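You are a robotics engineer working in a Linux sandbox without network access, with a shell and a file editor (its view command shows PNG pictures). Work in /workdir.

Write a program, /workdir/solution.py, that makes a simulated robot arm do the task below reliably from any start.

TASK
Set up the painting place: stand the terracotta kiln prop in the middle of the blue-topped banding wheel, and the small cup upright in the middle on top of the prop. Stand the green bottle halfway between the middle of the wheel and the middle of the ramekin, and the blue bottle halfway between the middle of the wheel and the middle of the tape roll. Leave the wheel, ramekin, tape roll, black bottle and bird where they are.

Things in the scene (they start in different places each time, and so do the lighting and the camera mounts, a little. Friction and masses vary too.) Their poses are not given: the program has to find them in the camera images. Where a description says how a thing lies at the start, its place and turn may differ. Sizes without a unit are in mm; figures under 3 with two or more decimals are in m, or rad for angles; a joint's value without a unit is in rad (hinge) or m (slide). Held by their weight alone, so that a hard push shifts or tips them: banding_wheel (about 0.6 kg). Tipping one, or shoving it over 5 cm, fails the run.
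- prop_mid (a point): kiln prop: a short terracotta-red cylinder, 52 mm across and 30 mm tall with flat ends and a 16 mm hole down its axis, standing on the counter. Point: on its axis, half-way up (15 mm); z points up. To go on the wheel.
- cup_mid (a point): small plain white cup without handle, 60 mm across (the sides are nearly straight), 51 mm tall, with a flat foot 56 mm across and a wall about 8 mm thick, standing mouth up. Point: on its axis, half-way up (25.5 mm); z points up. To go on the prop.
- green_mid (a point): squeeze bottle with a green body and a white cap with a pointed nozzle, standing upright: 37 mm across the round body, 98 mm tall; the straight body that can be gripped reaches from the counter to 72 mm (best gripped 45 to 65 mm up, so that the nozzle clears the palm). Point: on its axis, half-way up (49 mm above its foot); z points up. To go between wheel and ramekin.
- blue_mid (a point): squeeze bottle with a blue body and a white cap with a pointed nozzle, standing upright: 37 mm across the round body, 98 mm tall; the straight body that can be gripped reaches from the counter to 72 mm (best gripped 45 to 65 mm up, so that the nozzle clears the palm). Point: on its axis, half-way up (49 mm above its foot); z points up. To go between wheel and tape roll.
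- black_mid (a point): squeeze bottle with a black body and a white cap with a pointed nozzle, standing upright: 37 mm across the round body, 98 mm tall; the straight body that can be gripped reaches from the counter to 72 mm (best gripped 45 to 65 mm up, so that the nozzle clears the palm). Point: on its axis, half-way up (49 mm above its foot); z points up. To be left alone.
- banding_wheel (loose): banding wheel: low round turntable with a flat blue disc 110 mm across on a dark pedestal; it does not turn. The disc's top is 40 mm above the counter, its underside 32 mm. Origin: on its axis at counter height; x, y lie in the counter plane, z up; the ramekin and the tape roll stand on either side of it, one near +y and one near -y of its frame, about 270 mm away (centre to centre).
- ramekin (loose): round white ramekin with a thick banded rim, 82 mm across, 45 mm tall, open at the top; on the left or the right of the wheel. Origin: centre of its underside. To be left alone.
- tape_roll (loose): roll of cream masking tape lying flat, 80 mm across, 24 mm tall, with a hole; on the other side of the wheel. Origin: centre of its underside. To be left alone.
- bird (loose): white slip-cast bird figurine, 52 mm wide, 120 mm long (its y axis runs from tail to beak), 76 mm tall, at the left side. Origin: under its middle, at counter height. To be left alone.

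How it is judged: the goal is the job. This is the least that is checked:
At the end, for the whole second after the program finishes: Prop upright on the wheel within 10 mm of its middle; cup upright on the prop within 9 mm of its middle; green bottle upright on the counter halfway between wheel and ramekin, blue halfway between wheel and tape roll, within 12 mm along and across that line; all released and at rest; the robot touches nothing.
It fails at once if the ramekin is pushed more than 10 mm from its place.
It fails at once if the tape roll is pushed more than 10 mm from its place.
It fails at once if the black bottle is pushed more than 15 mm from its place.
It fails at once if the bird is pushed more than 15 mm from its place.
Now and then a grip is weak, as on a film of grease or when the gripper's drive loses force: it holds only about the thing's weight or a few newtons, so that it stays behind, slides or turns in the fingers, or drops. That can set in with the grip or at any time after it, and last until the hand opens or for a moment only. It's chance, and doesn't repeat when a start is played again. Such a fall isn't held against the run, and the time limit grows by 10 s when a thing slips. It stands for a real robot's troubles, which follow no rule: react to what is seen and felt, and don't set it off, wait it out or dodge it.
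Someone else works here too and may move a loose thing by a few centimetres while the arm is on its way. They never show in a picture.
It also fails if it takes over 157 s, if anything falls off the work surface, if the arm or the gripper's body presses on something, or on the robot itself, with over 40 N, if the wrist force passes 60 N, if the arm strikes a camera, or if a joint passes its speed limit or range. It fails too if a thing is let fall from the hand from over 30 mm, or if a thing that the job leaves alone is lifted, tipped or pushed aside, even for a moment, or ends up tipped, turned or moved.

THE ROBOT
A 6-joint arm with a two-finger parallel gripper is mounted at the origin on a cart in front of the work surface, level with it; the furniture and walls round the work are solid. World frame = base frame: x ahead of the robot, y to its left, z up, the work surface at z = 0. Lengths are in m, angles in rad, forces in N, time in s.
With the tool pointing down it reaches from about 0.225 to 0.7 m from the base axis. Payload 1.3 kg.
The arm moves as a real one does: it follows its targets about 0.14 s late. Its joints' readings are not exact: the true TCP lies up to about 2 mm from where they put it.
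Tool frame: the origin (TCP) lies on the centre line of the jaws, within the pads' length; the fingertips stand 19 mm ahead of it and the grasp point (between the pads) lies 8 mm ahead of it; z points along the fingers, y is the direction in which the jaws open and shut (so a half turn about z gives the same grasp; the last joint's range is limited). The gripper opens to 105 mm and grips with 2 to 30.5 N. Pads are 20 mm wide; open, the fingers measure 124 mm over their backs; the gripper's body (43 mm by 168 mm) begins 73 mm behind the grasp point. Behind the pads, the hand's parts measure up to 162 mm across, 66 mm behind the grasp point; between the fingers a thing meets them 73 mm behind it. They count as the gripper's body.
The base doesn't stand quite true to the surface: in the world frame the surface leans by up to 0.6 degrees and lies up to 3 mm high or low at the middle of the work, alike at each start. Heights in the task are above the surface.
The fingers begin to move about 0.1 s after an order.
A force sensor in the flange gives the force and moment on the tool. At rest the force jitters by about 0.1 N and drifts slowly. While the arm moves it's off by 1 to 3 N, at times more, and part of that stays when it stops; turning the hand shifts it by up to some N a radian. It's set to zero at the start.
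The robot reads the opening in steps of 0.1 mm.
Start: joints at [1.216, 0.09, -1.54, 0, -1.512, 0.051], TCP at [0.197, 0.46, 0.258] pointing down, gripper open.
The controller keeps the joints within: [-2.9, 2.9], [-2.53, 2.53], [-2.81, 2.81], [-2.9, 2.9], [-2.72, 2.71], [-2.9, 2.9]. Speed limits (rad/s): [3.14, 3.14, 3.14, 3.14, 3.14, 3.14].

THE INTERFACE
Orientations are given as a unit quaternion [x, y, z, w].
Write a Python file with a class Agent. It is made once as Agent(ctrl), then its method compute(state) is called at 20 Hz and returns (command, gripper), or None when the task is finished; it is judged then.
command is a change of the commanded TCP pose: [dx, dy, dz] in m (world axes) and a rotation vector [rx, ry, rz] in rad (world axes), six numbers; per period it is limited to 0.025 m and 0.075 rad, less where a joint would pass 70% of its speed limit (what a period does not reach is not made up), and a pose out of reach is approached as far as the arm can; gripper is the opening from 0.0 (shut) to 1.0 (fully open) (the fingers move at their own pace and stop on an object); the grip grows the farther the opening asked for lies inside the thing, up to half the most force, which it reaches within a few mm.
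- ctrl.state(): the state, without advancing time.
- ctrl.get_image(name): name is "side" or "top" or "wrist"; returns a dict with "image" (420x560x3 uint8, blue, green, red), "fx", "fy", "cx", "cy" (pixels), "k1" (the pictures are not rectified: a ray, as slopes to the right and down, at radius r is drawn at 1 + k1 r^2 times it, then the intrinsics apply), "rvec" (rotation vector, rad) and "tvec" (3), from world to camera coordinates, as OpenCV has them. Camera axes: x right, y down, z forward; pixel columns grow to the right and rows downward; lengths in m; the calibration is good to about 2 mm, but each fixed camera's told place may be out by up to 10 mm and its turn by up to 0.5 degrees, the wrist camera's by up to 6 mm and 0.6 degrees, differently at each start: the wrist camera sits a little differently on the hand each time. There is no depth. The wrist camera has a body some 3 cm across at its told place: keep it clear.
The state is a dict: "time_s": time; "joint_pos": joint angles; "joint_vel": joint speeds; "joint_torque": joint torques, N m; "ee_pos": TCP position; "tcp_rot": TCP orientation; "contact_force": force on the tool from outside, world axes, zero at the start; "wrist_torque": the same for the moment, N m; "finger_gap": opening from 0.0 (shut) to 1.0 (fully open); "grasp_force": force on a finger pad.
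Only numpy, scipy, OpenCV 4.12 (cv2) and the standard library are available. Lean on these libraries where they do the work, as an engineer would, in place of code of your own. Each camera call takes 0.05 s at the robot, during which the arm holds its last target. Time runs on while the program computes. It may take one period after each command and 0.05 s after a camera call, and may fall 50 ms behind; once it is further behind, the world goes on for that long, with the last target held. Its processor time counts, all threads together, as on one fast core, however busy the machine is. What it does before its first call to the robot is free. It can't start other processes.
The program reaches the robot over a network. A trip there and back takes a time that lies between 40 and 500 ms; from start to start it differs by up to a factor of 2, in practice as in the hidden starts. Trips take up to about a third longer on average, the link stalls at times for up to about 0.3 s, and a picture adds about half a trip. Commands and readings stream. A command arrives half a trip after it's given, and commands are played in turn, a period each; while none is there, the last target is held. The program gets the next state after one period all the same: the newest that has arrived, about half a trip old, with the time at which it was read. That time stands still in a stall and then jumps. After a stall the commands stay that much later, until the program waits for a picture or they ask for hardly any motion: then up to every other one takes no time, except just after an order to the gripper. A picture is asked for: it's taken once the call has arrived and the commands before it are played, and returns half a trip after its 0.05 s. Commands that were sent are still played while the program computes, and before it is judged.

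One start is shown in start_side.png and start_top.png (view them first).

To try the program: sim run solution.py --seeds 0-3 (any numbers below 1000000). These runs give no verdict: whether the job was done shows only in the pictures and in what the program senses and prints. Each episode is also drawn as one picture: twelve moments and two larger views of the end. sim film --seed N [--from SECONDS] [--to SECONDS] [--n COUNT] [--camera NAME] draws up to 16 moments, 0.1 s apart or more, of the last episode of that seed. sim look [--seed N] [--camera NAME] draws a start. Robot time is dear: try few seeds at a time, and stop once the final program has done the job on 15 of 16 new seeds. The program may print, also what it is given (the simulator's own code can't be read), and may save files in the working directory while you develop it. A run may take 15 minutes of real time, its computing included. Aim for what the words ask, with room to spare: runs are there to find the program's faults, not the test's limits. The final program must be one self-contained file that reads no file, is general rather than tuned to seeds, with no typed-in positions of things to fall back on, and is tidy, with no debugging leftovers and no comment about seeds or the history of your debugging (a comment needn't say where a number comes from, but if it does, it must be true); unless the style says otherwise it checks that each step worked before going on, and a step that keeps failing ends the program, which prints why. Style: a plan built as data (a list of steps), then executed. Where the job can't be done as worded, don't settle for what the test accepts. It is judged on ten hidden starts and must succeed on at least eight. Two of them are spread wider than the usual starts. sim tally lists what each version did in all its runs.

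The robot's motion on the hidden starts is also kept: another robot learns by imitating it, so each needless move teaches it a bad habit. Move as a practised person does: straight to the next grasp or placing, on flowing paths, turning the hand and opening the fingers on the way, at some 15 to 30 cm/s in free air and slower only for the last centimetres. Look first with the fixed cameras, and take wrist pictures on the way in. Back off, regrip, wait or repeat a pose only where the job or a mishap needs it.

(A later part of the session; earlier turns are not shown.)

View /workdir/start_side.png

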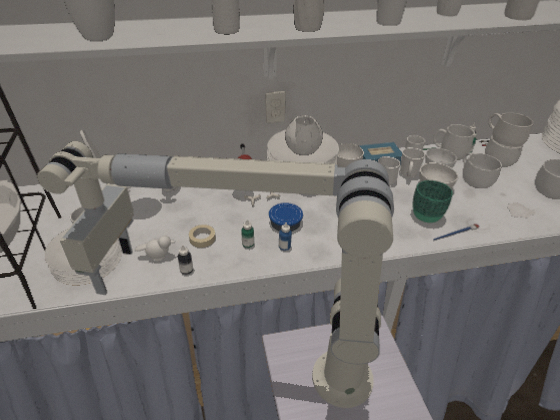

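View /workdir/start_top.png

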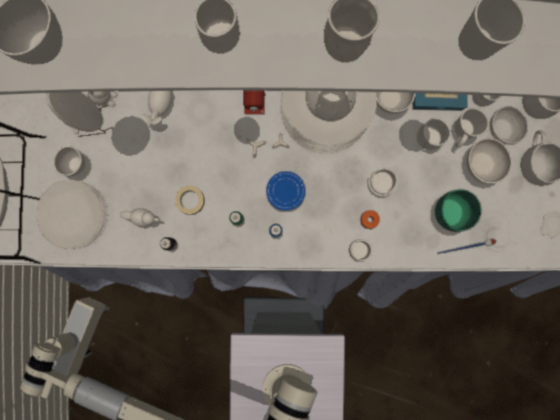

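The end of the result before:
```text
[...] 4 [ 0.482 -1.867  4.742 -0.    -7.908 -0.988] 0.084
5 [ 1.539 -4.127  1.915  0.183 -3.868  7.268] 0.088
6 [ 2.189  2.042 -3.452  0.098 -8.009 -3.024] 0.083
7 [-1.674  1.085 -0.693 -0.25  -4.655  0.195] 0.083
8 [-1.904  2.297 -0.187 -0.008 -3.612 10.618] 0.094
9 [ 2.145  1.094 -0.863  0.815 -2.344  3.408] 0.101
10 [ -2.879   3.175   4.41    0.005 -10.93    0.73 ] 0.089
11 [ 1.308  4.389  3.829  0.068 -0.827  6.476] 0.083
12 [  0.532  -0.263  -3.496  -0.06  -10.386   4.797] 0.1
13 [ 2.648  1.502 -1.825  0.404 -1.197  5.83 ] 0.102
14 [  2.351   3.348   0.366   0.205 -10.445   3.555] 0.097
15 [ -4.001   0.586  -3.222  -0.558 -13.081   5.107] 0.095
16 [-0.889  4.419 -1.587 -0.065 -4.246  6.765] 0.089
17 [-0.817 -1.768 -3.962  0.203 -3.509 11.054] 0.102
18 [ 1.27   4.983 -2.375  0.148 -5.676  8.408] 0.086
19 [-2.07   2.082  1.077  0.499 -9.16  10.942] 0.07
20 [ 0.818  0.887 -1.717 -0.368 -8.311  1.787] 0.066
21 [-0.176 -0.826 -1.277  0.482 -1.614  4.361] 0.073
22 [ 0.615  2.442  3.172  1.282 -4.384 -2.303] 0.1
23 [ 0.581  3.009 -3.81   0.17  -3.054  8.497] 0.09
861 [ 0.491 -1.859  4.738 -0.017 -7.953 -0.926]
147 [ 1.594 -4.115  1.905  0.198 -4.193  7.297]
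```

View /workdir/pics/m0.png

View /workdir/pics/m1.png

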